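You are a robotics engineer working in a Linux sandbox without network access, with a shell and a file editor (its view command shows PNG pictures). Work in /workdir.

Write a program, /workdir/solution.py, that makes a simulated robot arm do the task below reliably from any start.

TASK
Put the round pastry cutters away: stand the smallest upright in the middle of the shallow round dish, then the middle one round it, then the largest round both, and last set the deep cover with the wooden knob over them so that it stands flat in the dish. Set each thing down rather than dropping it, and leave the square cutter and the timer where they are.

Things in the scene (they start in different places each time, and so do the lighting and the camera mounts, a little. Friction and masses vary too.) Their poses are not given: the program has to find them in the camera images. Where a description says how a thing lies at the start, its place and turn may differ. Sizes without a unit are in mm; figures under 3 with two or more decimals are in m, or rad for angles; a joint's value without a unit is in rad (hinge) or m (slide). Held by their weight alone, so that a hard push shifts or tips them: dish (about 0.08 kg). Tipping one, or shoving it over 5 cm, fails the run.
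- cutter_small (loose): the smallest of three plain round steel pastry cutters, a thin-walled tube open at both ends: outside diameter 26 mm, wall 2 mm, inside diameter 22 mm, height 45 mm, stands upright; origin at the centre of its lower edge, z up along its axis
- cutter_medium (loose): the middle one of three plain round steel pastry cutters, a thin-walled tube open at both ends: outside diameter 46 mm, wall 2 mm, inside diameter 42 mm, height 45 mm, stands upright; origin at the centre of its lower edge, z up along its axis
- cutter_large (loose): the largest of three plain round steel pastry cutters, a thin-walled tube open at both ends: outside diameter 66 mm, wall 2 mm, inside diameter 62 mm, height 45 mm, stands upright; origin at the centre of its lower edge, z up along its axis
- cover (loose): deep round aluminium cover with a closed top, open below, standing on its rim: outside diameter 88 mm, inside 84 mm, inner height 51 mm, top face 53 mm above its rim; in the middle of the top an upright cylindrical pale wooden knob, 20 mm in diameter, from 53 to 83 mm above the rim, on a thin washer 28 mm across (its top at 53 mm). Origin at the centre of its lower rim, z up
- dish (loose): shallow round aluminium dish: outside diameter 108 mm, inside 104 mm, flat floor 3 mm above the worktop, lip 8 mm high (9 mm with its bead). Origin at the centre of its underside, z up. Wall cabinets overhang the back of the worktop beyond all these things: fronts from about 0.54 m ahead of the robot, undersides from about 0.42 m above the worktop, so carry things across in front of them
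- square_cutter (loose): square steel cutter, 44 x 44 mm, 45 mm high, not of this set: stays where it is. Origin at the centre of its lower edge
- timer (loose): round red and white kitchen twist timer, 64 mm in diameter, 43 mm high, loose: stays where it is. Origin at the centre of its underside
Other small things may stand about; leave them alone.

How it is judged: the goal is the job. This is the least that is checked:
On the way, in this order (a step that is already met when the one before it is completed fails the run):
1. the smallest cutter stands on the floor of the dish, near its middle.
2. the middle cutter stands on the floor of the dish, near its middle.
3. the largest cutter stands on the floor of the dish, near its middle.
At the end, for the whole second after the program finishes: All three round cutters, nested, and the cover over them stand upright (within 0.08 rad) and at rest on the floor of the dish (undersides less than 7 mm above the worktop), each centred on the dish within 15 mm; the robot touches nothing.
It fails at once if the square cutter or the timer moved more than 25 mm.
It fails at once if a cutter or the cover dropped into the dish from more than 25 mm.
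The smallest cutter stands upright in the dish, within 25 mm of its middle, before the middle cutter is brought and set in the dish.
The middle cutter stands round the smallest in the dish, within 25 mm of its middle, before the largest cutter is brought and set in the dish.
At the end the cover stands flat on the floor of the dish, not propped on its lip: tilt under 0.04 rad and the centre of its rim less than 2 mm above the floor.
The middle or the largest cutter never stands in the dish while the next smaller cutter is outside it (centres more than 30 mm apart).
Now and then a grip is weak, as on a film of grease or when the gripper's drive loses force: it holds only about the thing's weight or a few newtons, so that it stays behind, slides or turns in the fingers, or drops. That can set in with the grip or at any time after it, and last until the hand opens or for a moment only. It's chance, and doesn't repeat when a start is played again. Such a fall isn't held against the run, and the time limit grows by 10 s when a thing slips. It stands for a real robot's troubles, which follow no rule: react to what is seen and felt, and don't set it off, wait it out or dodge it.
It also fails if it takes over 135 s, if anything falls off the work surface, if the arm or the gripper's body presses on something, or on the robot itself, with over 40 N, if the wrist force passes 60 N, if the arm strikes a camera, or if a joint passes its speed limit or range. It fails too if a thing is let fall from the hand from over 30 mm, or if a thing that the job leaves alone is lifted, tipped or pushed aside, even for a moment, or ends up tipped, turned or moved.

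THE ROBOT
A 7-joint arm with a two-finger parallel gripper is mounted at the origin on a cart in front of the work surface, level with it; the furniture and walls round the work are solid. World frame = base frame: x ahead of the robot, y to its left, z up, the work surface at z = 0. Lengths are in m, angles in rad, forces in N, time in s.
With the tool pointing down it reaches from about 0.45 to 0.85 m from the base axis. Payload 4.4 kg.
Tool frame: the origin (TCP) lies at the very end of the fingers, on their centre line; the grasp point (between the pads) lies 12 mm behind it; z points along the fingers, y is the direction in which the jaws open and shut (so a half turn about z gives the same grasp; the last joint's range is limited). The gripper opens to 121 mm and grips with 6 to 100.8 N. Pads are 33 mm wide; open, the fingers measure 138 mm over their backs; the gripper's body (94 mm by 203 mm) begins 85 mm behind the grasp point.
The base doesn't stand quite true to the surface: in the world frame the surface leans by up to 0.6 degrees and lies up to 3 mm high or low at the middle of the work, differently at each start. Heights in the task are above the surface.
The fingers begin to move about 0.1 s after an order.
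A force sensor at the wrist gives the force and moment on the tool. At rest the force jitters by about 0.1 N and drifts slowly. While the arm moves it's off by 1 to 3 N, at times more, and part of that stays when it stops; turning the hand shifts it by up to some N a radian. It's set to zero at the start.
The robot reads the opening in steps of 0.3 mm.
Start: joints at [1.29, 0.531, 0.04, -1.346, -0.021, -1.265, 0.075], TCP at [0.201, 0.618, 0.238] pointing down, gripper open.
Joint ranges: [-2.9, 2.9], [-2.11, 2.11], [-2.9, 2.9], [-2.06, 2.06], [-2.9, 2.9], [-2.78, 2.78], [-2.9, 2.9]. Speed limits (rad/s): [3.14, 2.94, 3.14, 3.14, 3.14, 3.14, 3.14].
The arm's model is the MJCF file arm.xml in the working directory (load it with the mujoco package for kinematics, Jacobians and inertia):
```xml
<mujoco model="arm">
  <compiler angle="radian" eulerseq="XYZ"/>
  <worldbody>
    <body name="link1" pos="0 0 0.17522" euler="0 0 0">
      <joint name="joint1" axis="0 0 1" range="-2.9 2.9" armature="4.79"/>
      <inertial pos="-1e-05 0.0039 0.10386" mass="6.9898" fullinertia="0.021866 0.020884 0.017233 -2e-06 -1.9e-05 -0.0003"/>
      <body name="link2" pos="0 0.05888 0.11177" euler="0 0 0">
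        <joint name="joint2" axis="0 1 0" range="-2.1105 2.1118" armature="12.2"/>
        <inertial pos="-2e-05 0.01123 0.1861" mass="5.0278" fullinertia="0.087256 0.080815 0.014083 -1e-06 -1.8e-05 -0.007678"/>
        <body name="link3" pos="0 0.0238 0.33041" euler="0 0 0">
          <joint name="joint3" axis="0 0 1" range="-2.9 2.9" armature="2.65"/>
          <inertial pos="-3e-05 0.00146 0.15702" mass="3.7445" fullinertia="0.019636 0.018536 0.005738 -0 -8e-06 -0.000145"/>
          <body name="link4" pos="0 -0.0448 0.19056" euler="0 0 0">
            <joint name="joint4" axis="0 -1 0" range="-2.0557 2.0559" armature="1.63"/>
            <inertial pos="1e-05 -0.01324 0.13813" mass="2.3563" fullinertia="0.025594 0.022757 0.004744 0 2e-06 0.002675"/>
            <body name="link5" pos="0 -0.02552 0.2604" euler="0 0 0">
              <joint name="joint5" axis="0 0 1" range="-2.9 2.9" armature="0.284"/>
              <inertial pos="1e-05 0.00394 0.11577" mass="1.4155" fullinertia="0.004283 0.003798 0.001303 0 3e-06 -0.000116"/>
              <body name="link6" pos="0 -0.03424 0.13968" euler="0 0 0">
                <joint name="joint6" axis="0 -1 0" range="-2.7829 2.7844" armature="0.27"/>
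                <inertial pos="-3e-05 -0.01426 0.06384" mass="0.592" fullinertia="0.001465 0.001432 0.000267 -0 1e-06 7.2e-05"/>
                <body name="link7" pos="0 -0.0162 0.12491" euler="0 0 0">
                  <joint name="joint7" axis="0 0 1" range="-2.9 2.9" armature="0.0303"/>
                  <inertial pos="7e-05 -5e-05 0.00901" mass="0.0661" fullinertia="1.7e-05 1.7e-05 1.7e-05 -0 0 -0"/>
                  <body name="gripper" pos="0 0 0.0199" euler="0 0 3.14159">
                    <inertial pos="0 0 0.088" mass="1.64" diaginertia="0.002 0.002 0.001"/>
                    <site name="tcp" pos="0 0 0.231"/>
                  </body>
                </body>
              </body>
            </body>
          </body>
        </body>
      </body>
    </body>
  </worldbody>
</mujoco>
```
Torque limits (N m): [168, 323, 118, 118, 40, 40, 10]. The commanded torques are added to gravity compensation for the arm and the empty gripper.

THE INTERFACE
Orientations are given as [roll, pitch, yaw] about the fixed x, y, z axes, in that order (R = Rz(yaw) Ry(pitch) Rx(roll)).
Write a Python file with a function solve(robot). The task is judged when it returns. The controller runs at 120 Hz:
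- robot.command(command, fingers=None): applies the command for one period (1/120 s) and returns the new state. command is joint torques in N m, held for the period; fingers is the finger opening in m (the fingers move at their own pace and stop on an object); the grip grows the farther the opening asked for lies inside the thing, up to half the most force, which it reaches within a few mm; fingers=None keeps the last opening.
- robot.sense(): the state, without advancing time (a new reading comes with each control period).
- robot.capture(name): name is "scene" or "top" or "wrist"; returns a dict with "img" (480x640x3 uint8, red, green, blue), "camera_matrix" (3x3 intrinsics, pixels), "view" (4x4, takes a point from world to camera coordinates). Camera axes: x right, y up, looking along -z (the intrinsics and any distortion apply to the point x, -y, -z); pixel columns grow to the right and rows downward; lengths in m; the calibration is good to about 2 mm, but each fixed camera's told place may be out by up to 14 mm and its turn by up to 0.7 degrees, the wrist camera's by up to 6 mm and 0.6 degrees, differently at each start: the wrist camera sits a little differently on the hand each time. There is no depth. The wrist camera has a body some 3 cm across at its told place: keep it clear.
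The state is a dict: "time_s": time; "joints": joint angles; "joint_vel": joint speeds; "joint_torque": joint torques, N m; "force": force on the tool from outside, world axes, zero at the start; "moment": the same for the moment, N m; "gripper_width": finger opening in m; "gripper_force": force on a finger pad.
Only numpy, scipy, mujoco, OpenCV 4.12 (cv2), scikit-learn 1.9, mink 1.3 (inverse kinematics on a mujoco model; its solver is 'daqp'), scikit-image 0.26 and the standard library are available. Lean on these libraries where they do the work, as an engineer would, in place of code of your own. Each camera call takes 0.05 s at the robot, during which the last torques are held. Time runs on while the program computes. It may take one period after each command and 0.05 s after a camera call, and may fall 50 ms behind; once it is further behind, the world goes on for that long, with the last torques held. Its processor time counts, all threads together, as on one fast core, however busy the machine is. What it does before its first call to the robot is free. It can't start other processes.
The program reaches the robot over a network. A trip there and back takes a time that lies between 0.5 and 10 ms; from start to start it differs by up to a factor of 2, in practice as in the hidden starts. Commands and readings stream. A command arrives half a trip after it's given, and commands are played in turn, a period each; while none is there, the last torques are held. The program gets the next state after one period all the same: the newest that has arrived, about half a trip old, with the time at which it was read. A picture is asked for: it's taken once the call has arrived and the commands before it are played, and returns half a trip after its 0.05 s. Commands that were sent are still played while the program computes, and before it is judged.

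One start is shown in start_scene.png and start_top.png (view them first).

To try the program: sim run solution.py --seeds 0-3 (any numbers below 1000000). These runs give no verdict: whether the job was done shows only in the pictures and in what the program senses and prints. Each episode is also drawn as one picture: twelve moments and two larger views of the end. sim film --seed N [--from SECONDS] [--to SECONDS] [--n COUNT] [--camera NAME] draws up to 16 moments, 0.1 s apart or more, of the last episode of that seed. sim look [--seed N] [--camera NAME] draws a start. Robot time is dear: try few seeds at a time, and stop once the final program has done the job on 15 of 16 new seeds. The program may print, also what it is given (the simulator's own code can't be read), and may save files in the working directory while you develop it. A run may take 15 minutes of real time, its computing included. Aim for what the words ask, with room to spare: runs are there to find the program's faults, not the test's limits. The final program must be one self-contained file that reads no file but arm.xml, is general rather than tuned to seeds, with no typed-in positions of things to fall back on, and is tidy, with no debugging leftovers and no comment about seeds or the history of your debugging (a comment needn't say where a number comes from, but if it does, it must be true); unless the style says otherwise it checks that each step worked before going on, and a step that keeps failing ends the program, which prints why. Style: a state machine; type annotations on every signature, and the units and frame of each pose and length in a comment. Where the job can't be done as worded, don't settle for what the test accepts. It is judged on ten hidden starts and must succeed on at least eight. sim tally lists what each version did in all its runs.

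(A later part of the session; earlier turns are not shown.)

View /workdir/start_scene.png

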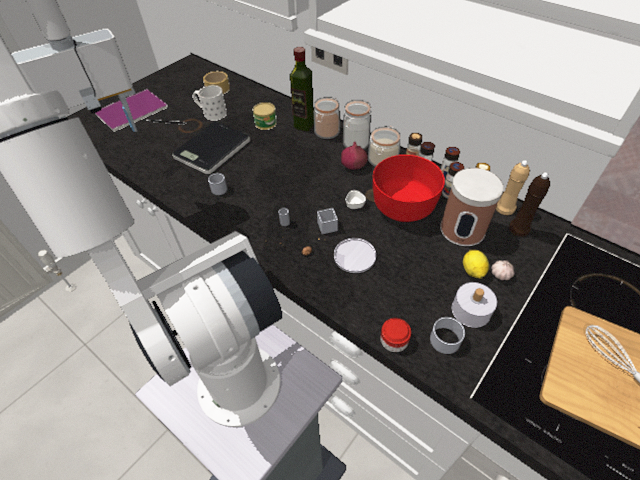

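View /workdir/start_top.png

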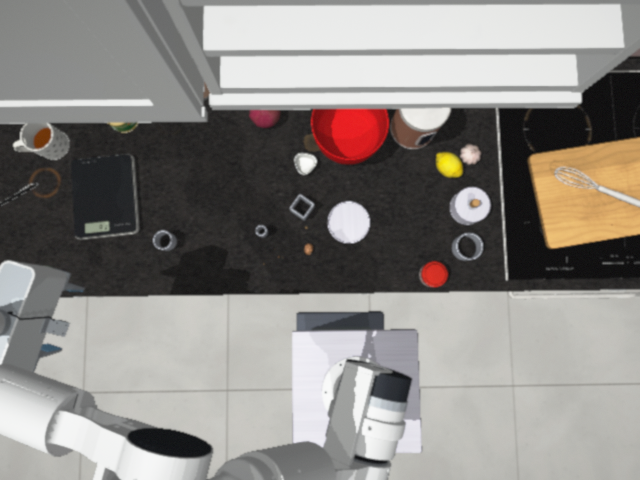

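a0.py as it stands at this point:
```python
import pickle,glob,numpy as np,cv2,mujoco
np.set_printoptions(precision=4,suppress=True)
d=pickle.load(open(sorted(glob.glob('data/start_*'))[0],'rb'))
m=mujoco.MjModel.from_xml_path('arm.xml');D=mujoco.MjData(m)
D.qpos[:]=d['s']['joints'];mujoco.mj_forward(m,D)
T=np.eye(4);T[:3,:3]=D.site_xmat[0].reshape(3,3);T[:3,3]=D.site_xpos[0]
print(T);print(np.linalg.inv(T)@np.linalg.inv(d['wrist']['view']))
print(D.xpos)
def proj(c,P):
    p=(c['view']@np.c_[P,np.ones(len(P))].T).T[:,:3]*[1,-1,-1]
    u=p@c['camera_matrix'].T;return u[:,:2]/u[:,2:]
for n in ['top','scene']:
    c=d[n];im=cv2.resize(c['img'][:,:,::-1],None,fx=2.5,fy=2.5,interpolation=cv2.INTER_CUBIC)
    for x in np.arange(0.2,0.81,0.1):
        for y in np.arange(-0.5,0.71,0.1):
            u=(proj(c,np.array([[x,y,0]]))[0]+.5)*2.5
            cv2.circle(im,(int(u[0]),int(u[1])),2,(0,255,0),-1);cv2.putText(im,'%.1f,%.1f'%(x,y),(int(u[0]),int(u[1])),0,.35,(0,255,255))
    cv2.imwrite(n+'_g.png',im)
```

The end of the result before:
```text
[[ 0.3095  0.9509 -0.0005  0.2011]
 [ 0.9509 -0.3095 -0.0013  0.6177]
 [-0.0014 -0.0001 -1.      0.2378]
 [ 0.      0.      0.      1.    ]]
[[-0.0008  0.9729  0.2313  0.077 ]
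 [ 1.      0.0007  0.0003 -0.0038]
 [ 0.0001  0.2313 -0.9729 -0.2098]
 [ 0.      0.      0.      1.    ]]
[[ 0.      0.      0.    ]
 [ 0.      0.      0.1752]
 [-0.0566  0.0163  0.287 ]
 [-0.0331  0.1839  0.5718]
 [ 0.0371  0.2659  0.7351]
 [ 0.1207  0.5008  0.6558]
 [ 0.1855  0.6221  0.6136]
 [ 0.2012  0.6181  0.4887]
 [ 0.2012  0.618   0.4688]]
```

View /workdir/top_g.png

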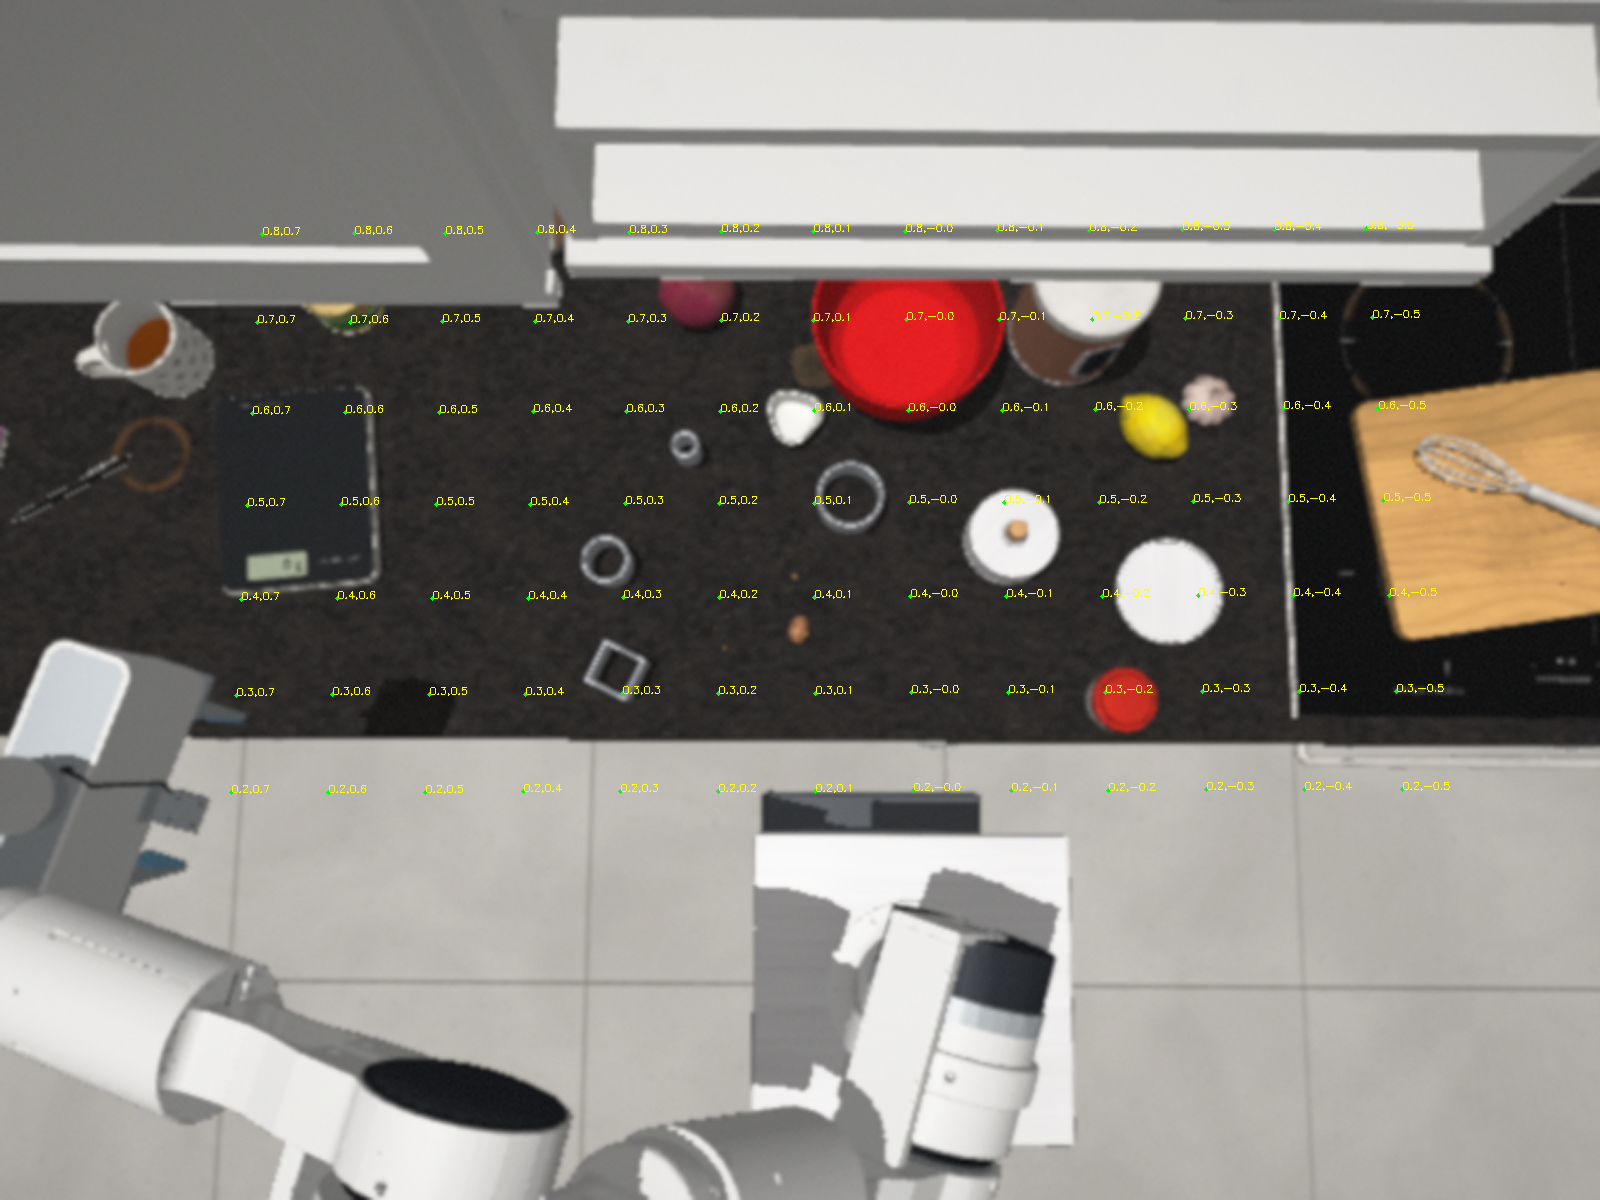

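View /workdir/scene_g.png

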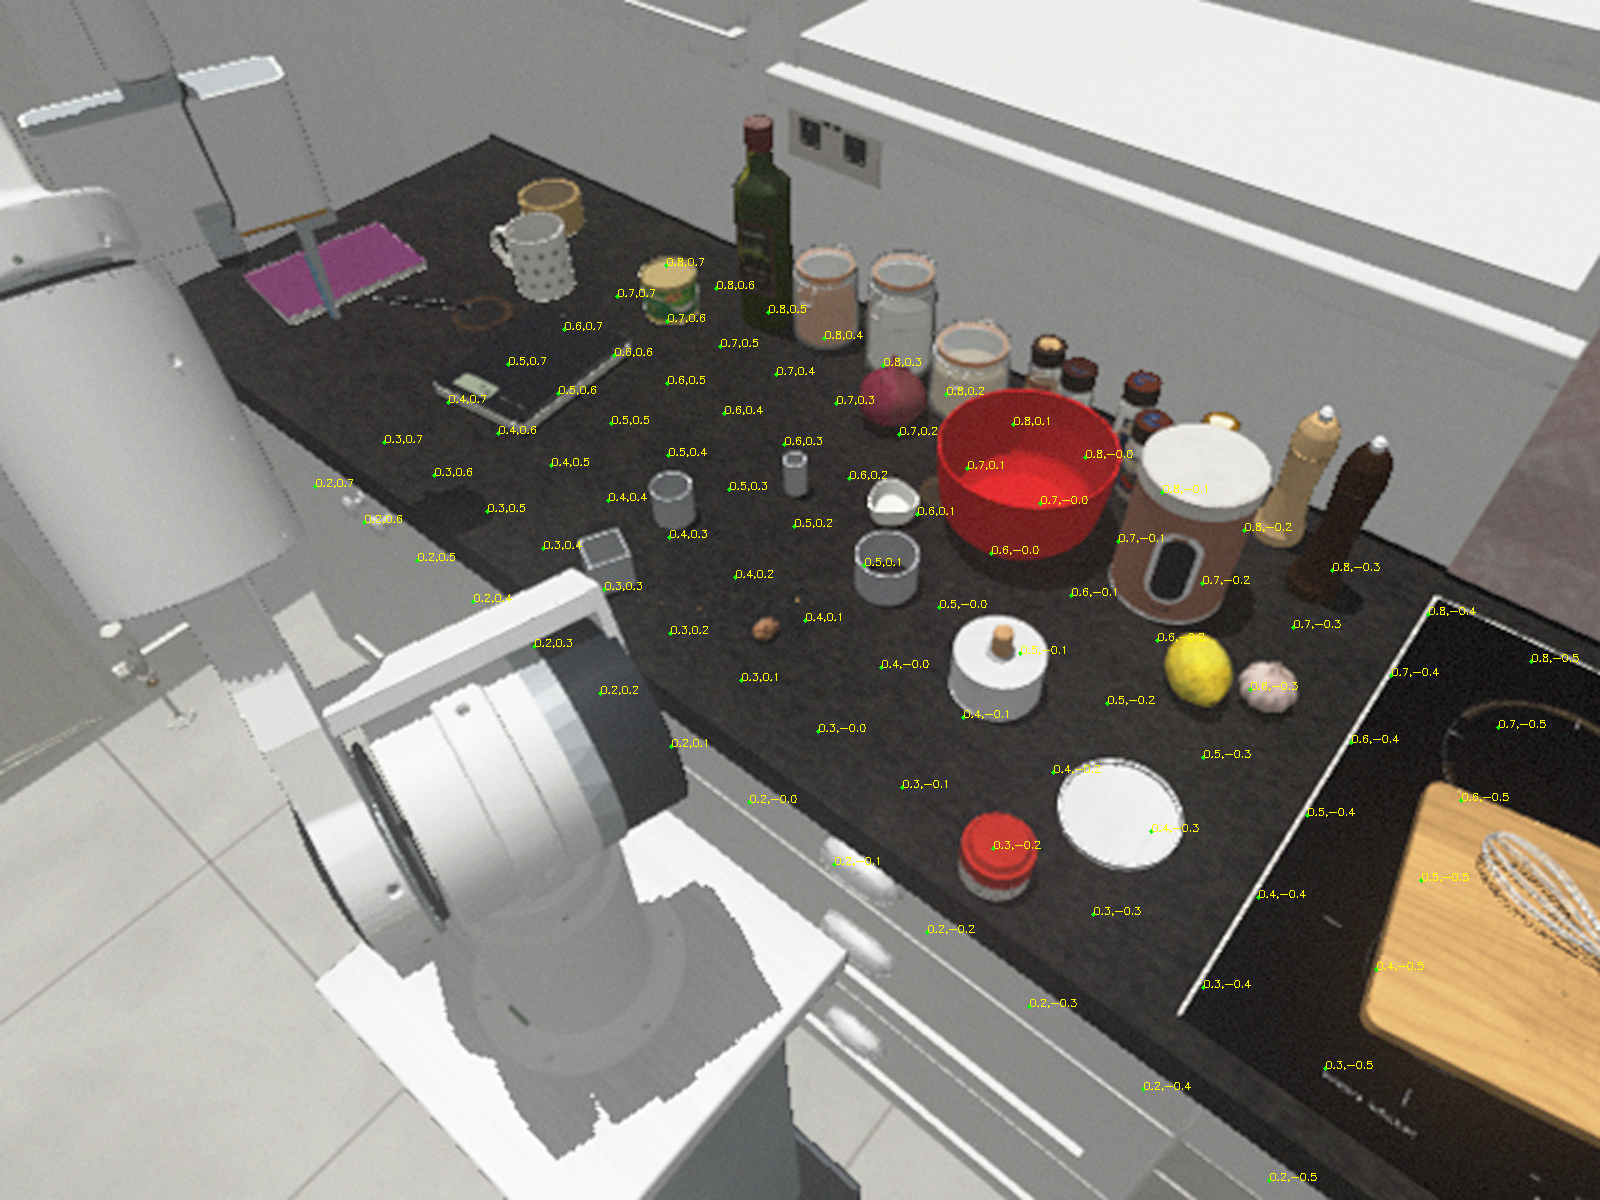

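```bash
cd /workdir; cat >> a0.py <<'E'
def ray(c,uv):
    T=np.linalg.inv(c['view']);r=np.linalg.inv(c['camera_matrix'])@[uv[0]/2.5-.5,uv[1]/2.5-.5,1]*[1,-1,-1]
    r=T[:3,:3]@r;return T[:3,3],r/np.linalg.norm(r)
def tri(a,b):
    o1,r1=ray(d['top'],a);o2,r2=ray(d['scene'],b)
    t=np.linalg.lstsq(np.c_[r1,-r2],o2-o1,rcond=None)[0]
    print(o1+t[0]*r1,o2+t[1]*r2)
tri((567,264),(768,69));tri((568,240),(780,63));tri((593,222),(800,35));tri((555,295),(742,33));tri((555,304),(736,45));
tri((1017,530),(1002,633));tri((685,444),(794,459));tri((908,300),(1028,450));tri((1098,285),(1207,463))
E
python a0.py | tail -9; sim look --seed 0 --camera foo; mkdir -p looks; for s in $(seq 100 139); do f=$(sim look --seed $s --camera top | awk '{print $2}'); mv $f looks/top_$s.png; done; python -c "
import cv2,numpy as np
im=[cv2.imread(f'looks/top_{i}.png')[100:310,130:530] for i in range(100,140)]
cv2.imwrite('m.png',np.vstack([np.hstack(im[i:i+4]) for i in range(0,28,4)]))
"; sim tally
```

View /workdir/m.png

```text
[0.5891 0.2781 0.4521] [0.5891 0.2781 0.4521]
[0.6074 0.2779 0.4514] [0.6063 0.2789 0.4512]
[0.609  0.2551 0.4795] [0.6085 0.2557 0.4793]
[0.551  0.2777 0.4933] [0.5551 0.2738 0.4939]
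[0.5476 0.2792 0.4849] [0.55   0.277  0.4853]
[ 0.4578 -0.1009  0.0747] [ 0.4557 -0.0986  0.074 ]
[0.5529 0.2327 0.048 ] [0.5474 0.2376 0.0472]
[0.6906 0.0053 0.0888] [0.681  0.0163 0.0846]
[ 0.6767 -0.1685  0.1667] [ 0.6787 -0.1715  0.1681]
version 1, p0.py: 1 runs, on seeds 0; peak wrist force 0 N, highest fall 0 mm, largest shift of a thing to be left alone 0 mm
The program as it stands hasn't run.
refused: cameras: scene, top, wrist
```

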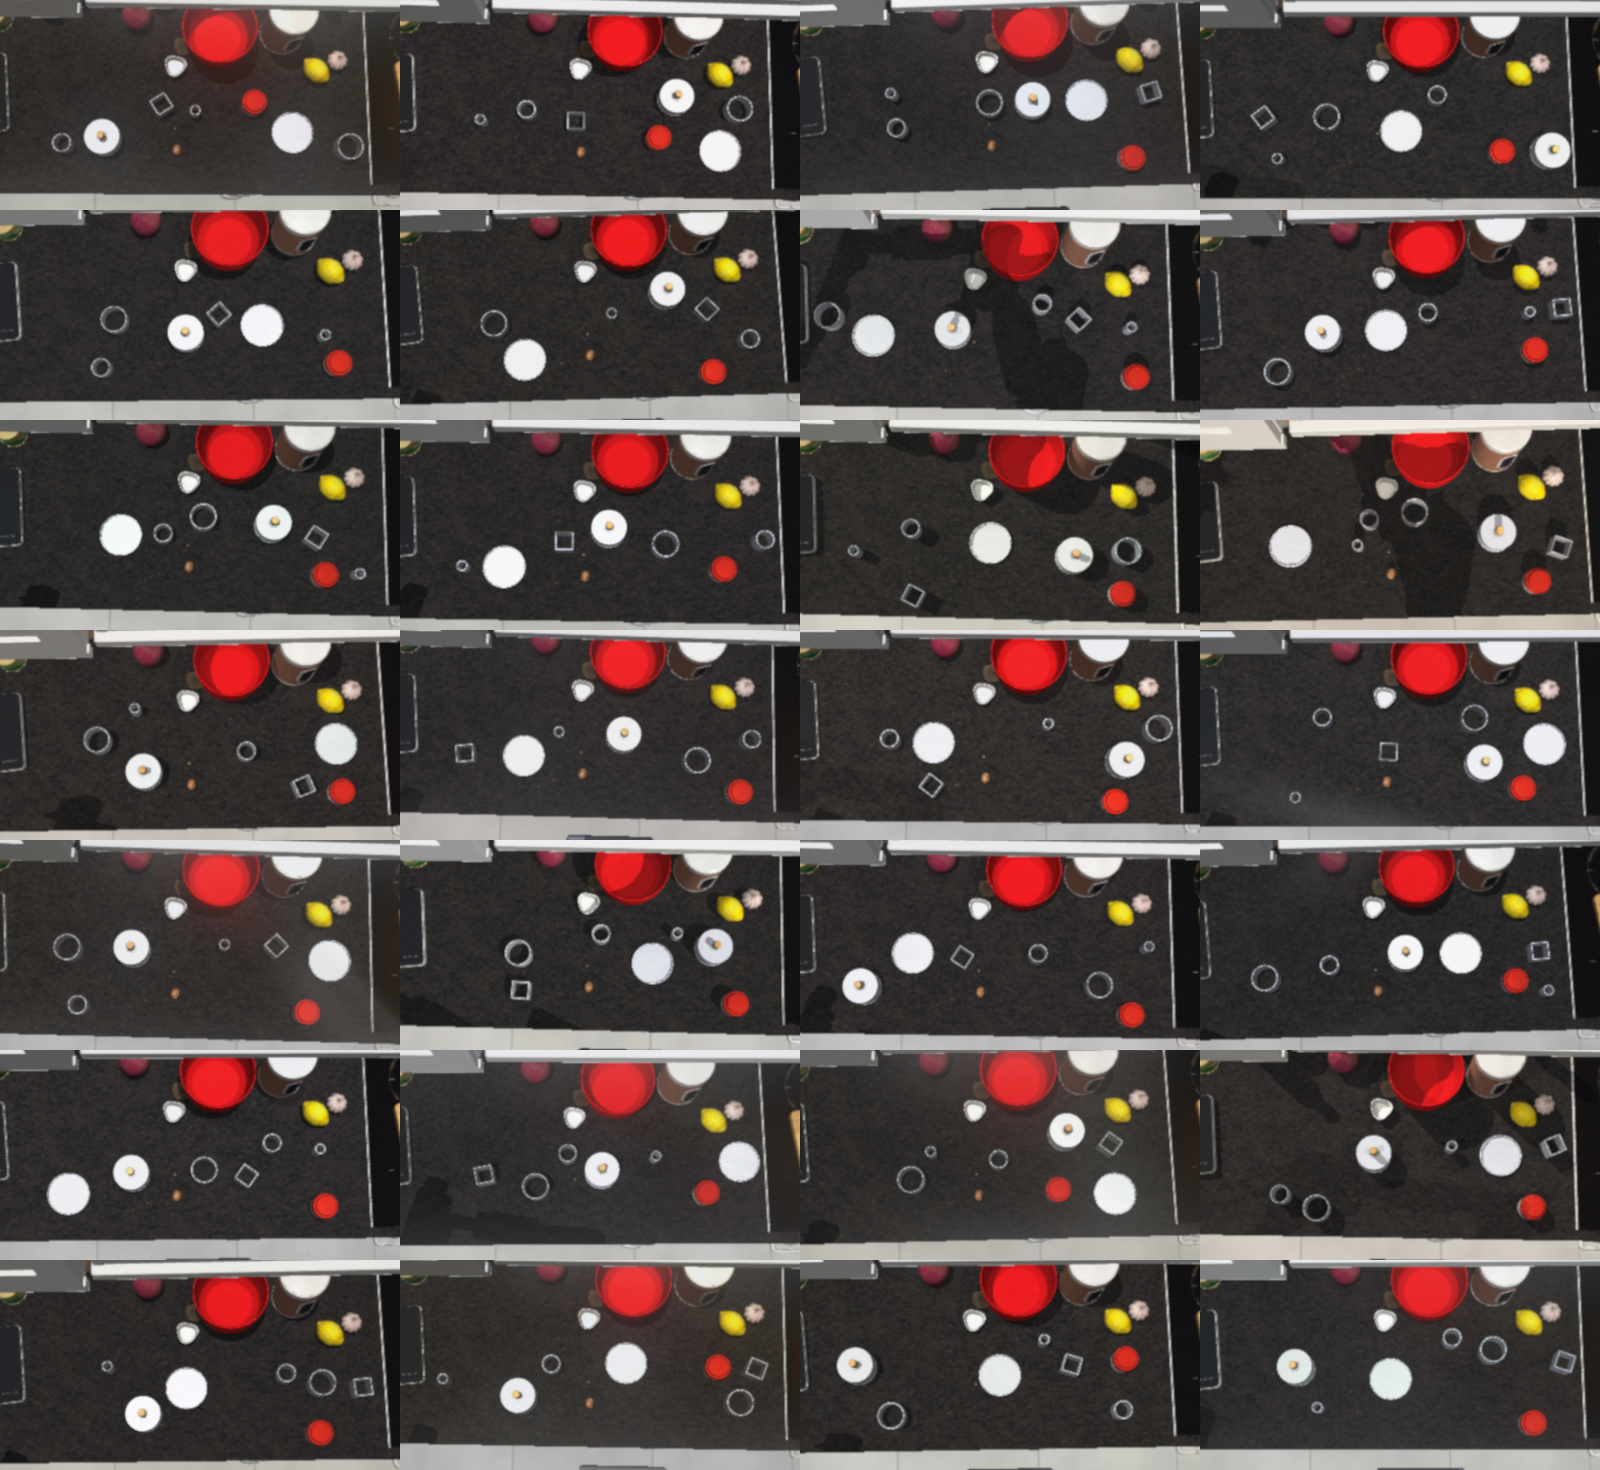

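```bash
cd /workdir; cat > k0.py <<'E'
import numpy as np,mujoco,mink,time
from scipy.optimize import minimize
np.set_printoptions(precision=3,suppress=True)
m=mujoco.MjModel.from_xml_path('arm.xml');D=mujoco.MjData(m)
def fk(q):
    D.qpos[:]=q;mujoco.mj_kinematics(m,D);return D.site_xpos[0].copy(),D.site_xmat[0].reshape(3,3).copy()
for z in [0.015,0.06,0.1,0.15,0.2]:
  for sw in [0.001,0.3,0.6]:
    def c(q):
        p,R=fk(q);return [p[1],p[2]-z,R[0,2],R[1,2]]
    b=[(-2.8,2.8),(-2,2),(-sw,sw),(-2.02,2.02),(-2.8,2.8),(-2.7,2.7),(0,0)]
    r=minimize(lambda q:fk(q)[0][0],[0,.5,0,-1.6,0,-1,0],bounds=b,constraints={'type':'eq','fun':c})
    print(z,sw,round(r.fun,3),r.x,D.xpos[4])
cfg=mink.Configuration(m);cfg.update(np.array([1.29, 0.531, 0.04, -1.346, -0.021, -1.265, 0.075]))
t=mink.FrameTask('tcp','site',1,1);t.set_target_from_configuration(cfg)
p=mink.PostureTask(m,1e-2);p.set_target_from_configuration(cfg)
L=[mink.ConfigurationLimit(m)]
t0=time.time()
for i in range(1000):
    v=mink.solve_ik(cfg,[t,p],1/120,'daqp',1e-6,limits=L);cfg.integrate_inplace(v,1/120)
print(time.time()-t0,'ms')
E
python k0.py; python -c "import mujoco;print(mujoco.__version__)"
```

```text
0.015 0.001 0.491 [ 0.078  0.558 -0.001 -2.02   0.001 -0.564  0.   ] [0.272 0.059 0.729]
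0.015 0.3 0.458 [ 0.298  0.6   -0.3   -2.02   0.317 -0.565  0.   ] [0.259 0.121 0.724]
0.015 0.6 0.428 [ 0.497  0.69  -0.6   -2.02   0.656 -0.63   0.   ] [0.252 0.189 0.705]
0.06 0.001 0.479 [ 0.08   0.465 -0.001 -2.02   0.001 -0.657  0.   ] [0.23  0.056 0.753]
0.06 0.3 0.45 [ 0.308  0.502 -0.3   -2.02   0.236 -0.652  0.   ] [0.216 0.11  0.75 ]
0.06 0.6 0.421 [ 0.52   0.581 -0.6   -2.02   0.508 -0.69   0.   ] [0.207 0.171 0.736]
0.1 0.001 0.465 [ 0.083  0.38  -0.001 -2.02   0.001 -0.742  0.   ] [0.189 0.054 0.771]
0.1 0.3 0.437 [ 0.319  0.412 -0.3   -2.02   0.177 -0.734  0.   ] [0.174 0.099 0.77 ]
0.1 0.6 0.411 [ 0.544  0.48  -0.6   -2.02   0.391 -0.754  0.   ] [0.163 0.152 0.761]
0.15 0.001 0.441 [ 0.087  0.269 -0.001 -2.02   0.    -0.852  0.   ] [0.135 0.05  0.789]
0.15 0.3 0.416 [ 0.339  0.293 -0.3   -2.02   0.115 -0.844  0.   ] [0.117 0.083 0.79 ]
0.15 0.6 0.391 [ 0.585  0.347 -0.6   -2.02   0.259 -0.848  0.   ] [0.103 0.123 0.785]
0.2 0.001 0.41 [ 0.094  0.152 -0.001 -2.02   0.    -0.97   0.   ] [0.075 0.045 0.802]
0.2 0.3 0.386 [ 0.368  0.166 -0.3   -2.02   0.06  -0.963  0.   ] [0.054 0.064 0.803]
0.2 0.6 0.363 [ 0.645  0.201 -0.6   -2.02   0.138 -0.96   0.   ] [0.036 0.084 0.803]
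0.11691474914550781 ms
3.10.0
```

```bash
cd /workdir; cat > t0.py <<'E'
import pickle,glob,numpy as np,cv2,time
d=pickle.load(open(sorted(glob.glob('data/start_*'))[0],'rb'))
c=d['top']
def proj(c,P):
    p=(P@c['view'][:3,:3].T+c['view'][:3,3])*[1,-1,-1]
    u=p@c['camera_matrix'].T;return u[...,:2]/u[...,2:]
X,Y=np.meshgrid(np.arange(.20,.68,.002),np.arange(-.46,.62,.002),indexing='ij')
def rect(img,z):
    uv=proj(c,np.stack([X,Y,0*X+z],-1)).astype(np.float32)
    return cv2.remap(img,uv,None,cv2.INTER_CUBIC)
def shift(g,dx,dy):
    return cv2.warpAffine(g,np.array([[1,0,-dy/.002],[0,1,-dx/.002]]),g.shape[::-1],borderMode=cv2.BORDER_REPLICATE)
def score(img,R,z,ring):
    g=np.log(rect(img,z).min(2).astype(np.float32)+20)
    S=[]
    for a in np.arange(16)*np.pi/8:
        f=lambda r:shift(g,r*np.cos(a),r*np.sin(a))
        if ring: S.append(f(R-.001)-.5*(f(R-.007)+f(R+.005)))
        else: S.append(f(R-.005)-f(R+.005))
    S=np.array(S)
    return S.mean(0)-S.std(0)
out=[]
for s in range(100,140):
    img=cv2.imread(f'looks/top_{s}.png')[:,:,::-1].copy()
    v=rect(img,.045)[:,:,::-1].copy();line=f'{s} '
    t=time.time()
    for k,(R,z,ring) in enumerate([(.013,.045,1),(.023,.045,1),(.033,.045,1),(.044,.053,0),(.054,.009,0)]):
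        S=score(img,R,z,ring);S[(X<.27)|(X>.6)|(Y<-.4)|(Y>.55)]=-9
        i=np.unravel_index(S.argmax(),S.shape);b=S[i]
        S[np.hypot(X-X[i],Y-Y[i])<.03]=-9
        line+='| %.2f %.2f (%.2f,%5.2f) '%(b,S.max(),X[i],Y[i])
        cv2.putText(v,'SMLCD'[k],(int(i[1])-4,int(i[0])+4),0,.4,(0,200,0))
    print(line,round(time.time()-t,2));out.append(v[20:220,20:520])
cv2.imwrite('m.png',np.vstack([np.hstack(out[i:i+4]) for i in range(0,40,4)]))
E
python t0.py
```

View /workdir/m.png

```text
100 | 0.57 0.08 (0.47, 0.10) | 0.53 0.27 (0.39, 0.44) | 0.40 0.01 (0.37,-0.29) | 1.02 0.16 (0.40, 0.34) | 1.05 0.28 (0.41,-0.15)  0.26
101 | 0.53 0.11 (0.45, 0.39) | 0.57 0.16 (0.47, 0.28) | 0.52 0.02 (0.47,-0.27) | 1.05 0.13 (0.50,-0.11) | 1.27 0.25 (0.37,-0.22)  0.21
102 | 0.55 0.05 (0.51, 0.37) | 0.52 0.14 (0.42, 0.35) | 0.54 0.01 (0.49, 0.12) | 0.92 0.09 (0.49, 0.01) | 1.00 0.28 (0.50,-0.14)  0.23
103 | 0.55 0.10 (0.35, 0.40) | 0.63 0.29 (0.51,-0.01) | 0.59 0.01 (0.45, 0.28) | 0.87 0.09 (0.36,-0.29) | 1.25 0.25 (0.42, 0.09)  0.25
104 | 0.49 0.05 (0.43,-0.23) | 0.49 0.16 (0.35, 0.34) | 0.49 0.01 (0.47, 0.31) | 0.97 0.03 (0.44, 0.13) | 1.07 0.47 (0.46,-0.07)  0.26
105 | 0.52 0.05 (0.49, 0.06) | 0.59 0.12 (0.42,-0.29) | 0.54 0.01 (0.46, 0.36) | 1.05 0.07 (0.55,-0.08) | 1.30 0.24 (0.37, 0.28)  0.23
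106 | 0.47 0.07 (0.45,-0.24) | 0.52 0.24 (0.51,-0.02) | 0.35 0.02 (0.48, 0.53) | 0.72 0.12 (0.44, 0.21) | 1.05 0.48 (0.43, 0.42)  0.24
107 | 0.60 0.06 (0.49,-0.24) | 0.62 0.19 (0.49, 0.02) | 0.59 0.01 (0.34, 0.40) | 0.99 0.09 (0.44, 0.28) | 1.21 0.30 (0.45, 0.13)  0.23
108 | 0.48 0.05 (0.36,-0.31) | 0.61 0.20 (0.46, 0.18) | 0.64 0.01 (0.50, 0.08) | 0.86 0.07 (0.49,-0.10) | 1.23 0.46 (0.46, 0.30)  0.23
109 | 0.59 0.08 (0.38, 0.44) | 0.55 0.19 (0.44,-0.33) | 0.59 0.01 (0.43,-0.08) | 0.89 0.04 (0.47, 0.07) | 1.20 0.45 (0.38, 0.34)  0.25
110 | 0.47 0.06 (0.42, 0.46) | 0.55 0.24 (0.47, 0.32) | 0.51 0.01 (0.41,-0.23) | 0.72 0.13 (0.40,-0.10) | 1.07 0.40 (0.44, 0.12)  0.26
111 | 0.63 0.04 (0.43, 0.20) | 0.38 0.18 (0.50, 0.17) | 0.46 0.01 (0.52, 0.05) | 0.53 0.09 (0.46,-0.16) | 1.02 0.62 (0.43, 0.37)  0.22
112 | 0.47 0.05 (0.55, 0.26) | 0.61 0.19 (0.44,-0.03) | 0.46 0.02 (0.47, 0.35) | 1.06 0.09 (0.39, 0.23) | 1.18 0.37 (0.46,-0.27)  0.25
113 | 0.57 0.06 (0.49, 0.19) | 0.49 0.14 (0.47,-0.30) | 0.53 0.01 (0.42,-0.16) | 1.03 0.08 (0.48, 0.03) | 1.20 0.24 (0.43, 0.29)  0.21
114 | 0.58 0.07 (0.51,-0.03) | 0.63 0.29 (0.47, 0.37) | 0.56 0.01 (0.50,-0.32) | 0.93 0.06 (0.42,-0.23) | 1.19 0.27 (0.47, 0.26)  0.22
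115 | 0.48 0.06 (0.32, 0.35) | 0.54 0.17 (0.53, 0.29) | 0.55 0.01 (0.53,-0.10) | 0.87 0.08 (0.41,-0.12) | 1.10 0.36 (0.46,-0.29)  0.25
116 | 0.47 0.09 (0.48, 0.03) | 0.54 0.12 (0.33, 0.40) | 0.53 0.01 (0.48, 0.43) | 0.90 0.10 (0.48, 0.26) | 0.98 0.37 (0.45,-0.25)  0.27
117 | 0.59 0.07 (0.51,-0.11) | 0.59 0.32 (0.51, 0.09) | 0.56 0.03 (0.46, 0.30) | 0.84 0.13 (0.48,-0.20) | 1.08 0.42 (0.44,-0.05)  0.26
118 | 0.50 0.08 (0.48,-0.29) | 0.57 0.34 (0.46,-0.01) | 0.45 0.01 (0.38,-0.16) | 0.99 0.11 (0.38, 0.44) | 1.21 0.28 (0.47, 0.32)  0.26
119 | 0.53 0.05 (0.36,-0.28) | 0.62 0.18 (0.43, 0.27) | 0.61 0.01 (0.40, 0.43) | 1.08 0.09 (0.46, 0.08) | 1.33 0.30 (0.47,-0.07)  0.26
120 | 0.62 0.07 (0.50,-0.22) | 0.63 0.32 (0.51,-0.10) | 0.66 0.01 (0.44, 0.08) | 0.96 0.05 (0.44, 0.26) | 1.15 0.34 (0.39, 0.43)  0.24
121 | 0.39 0.06 (0.48,-0.05) | 0.44 0.21 (0.49, 0.17) | 0.52 0.01 (0.40, 0.25) | 0.88 0.15 (0.44, 0.09) | 1.08 0.18 (0.47,-0.27)  0.24
122 | 0.50 0.03 (0.49, 0.27) | 0.48 0.12 (0.47, 0.09) | 0.54 0.01 (0.42, 0.32) | 0.86 0.06 (0.54,-0.08) | 1.00 0.30 (0.39,-0.21)  0.28
123 | 0.63 0.04 (0.50,-0.04) | 0.51 0.17 (0.38, 0.39) | 0.62 0.01 (0.35, 0.30) | 0.86 0.16 (0.49, 0.16) | 1.03 0.39 (0.49,-0.17)  0.26
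124 | 0.51 0.07 (0.48, 0.33) | 0.62 0.18 (0.46,-0.13) | 0.51 0.01 (0.44,-0.22) | 1.23 0.10 (0.36, 0.23) | 1.32 0.29 (0.43, 0.12)  0.27
125 | 0.58 0.03 (0.45, 0.49) | 0.64 0.10 (0.49, 0.21) | 0.61 0.01 (0.38,-0.26) | 1.06 0.08 (0.40, 0.30) | 1.05 0.17 (0.49, 0.02)  0.22
126 | 0.57 0.10 (0.55,-0.02) | 0.52 0.19 (0.37,-0.22) | 0.62 0.02 (0.35, 0.37) | 0.93 0.04 (0.48, 0.46) | 1.18 0.43 (0.46, 0.09)  0.27
127 | 0.50 0.06 (0.37, 0.30) | 0.49 0.09 (0.55,-0.04) | 0.53 0.01 (0.52,-0.15) | 0.82 0.08 (0.48, 0.36) | 1.12 0.36 (0.45, 0.11)  0.23
128 | 0.50 0.05 (0.60,-0.11) | 0.52 0.22 (0.50, 0.12) | 0.51 0.01 (0.37, 0.45) | 0.85 0.07 (0.40,-0.21) | 0.95 0.42 (0.51,-0.30)  0.23
129 | 0.66 0.10 (0.38, 0.27) | 0.58 0.23 (0.40,-0.20) | 0.59 0.01 (0.35, 0.36) | 1.07 0.06 (0.47,-0.05) | 1.09 0.39 (0.48, 0.41)  0.23
130 | 0.58 0.05 (0.40,-0.18) | 0.52 0.13 (0.46,-0.23) | 0.62 0.01 (0.46, 0.28) | 1.10 0.10 (0.50, 0.13) | 1.22 0.23 (0.51,-0.08)  0.24
131 | 0.63 0.10 (0.49, 0.05) | 0.64 0.22 (0.33, 0.33) | 0.49 0.01 (0.51,-0.32) | 1.08 0.11 (0.50, 0.32) | 1.15 0.31 (0.42,-0.22)  0.23
132 | 0.60 0.06 (0.53, 0.13) | 0.55 0.36 (0.44,-0.23) | 0.53 0.02 (0.53,-0.11) | 0.81 0.07 (0.51,-0.00) | 1.13 0.42 (0.41, 0.48)  0.36
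133 | 0.55 0.06 (0.33, 0.41) | 0.53 0.26 (0.56,-0.09) | 0.64 0.01 (0.42,-0.12) | 0.88 0.11 (0.45, 0.09) | 1.01 0.27 (0.45, 0.48)  0.23
134 | 0.58 0.06 (0.48,-0.09) | 0.54 0.18 (0.50, 0.39) | 0.60 0.02 (0.39,-0.21) | 1.08 0.06 (0.39, 0.15) | 1.06 0.38 (0.45,-0.32)  0.27
135 | 0.52 0.05 (0.50, 0.19) | 0.45 0.23 (0.40,-0.24) | 0.44 0.03 (0.50,-0.14) | 0.85 0.12 (0.50, 0.34) | 1.04 0.31 (0.48, 0.05)  0.26
136 | 0.64 0.06 (0.55, 0.10) | 0.56 0.20 (0.56,-0.05) | 0.58 0.02 (0.36,-0.29) | 0.91 0.08 (0.46, 0.35) | 1.22 0.26 (0.47, 0.47)  0.29
137 | 0.59 0.04 (0.50, 0.29) | 0.58 0.17 (0.45, 0.48) | 0.61 0.01 (0.45,-0.09) | 0.92 0.05 (0.37,-0.24) | 1.16 0.41 (0.50, 0.16)  0.27
138 | 0.44 0.06 (0.42, 0.49) | 0.47 0.21 (0.40, 0.35) | 0.31 0.01 (0.53,-0.11) | 0.81 0.04 (0.44,-0.24) | 1.03 0.21 (0.45, 0.15)  0.23
139 | 0.51 0.08 (0.38,-0.26) | 0.44 0.18 (0.52,-0.04) | 0.48 0.02 (0.47,-0.16) | 0.86 0.07 (0.47, 0.15) | 1.12 0.22 (0.41, 0.28)  0.22
```

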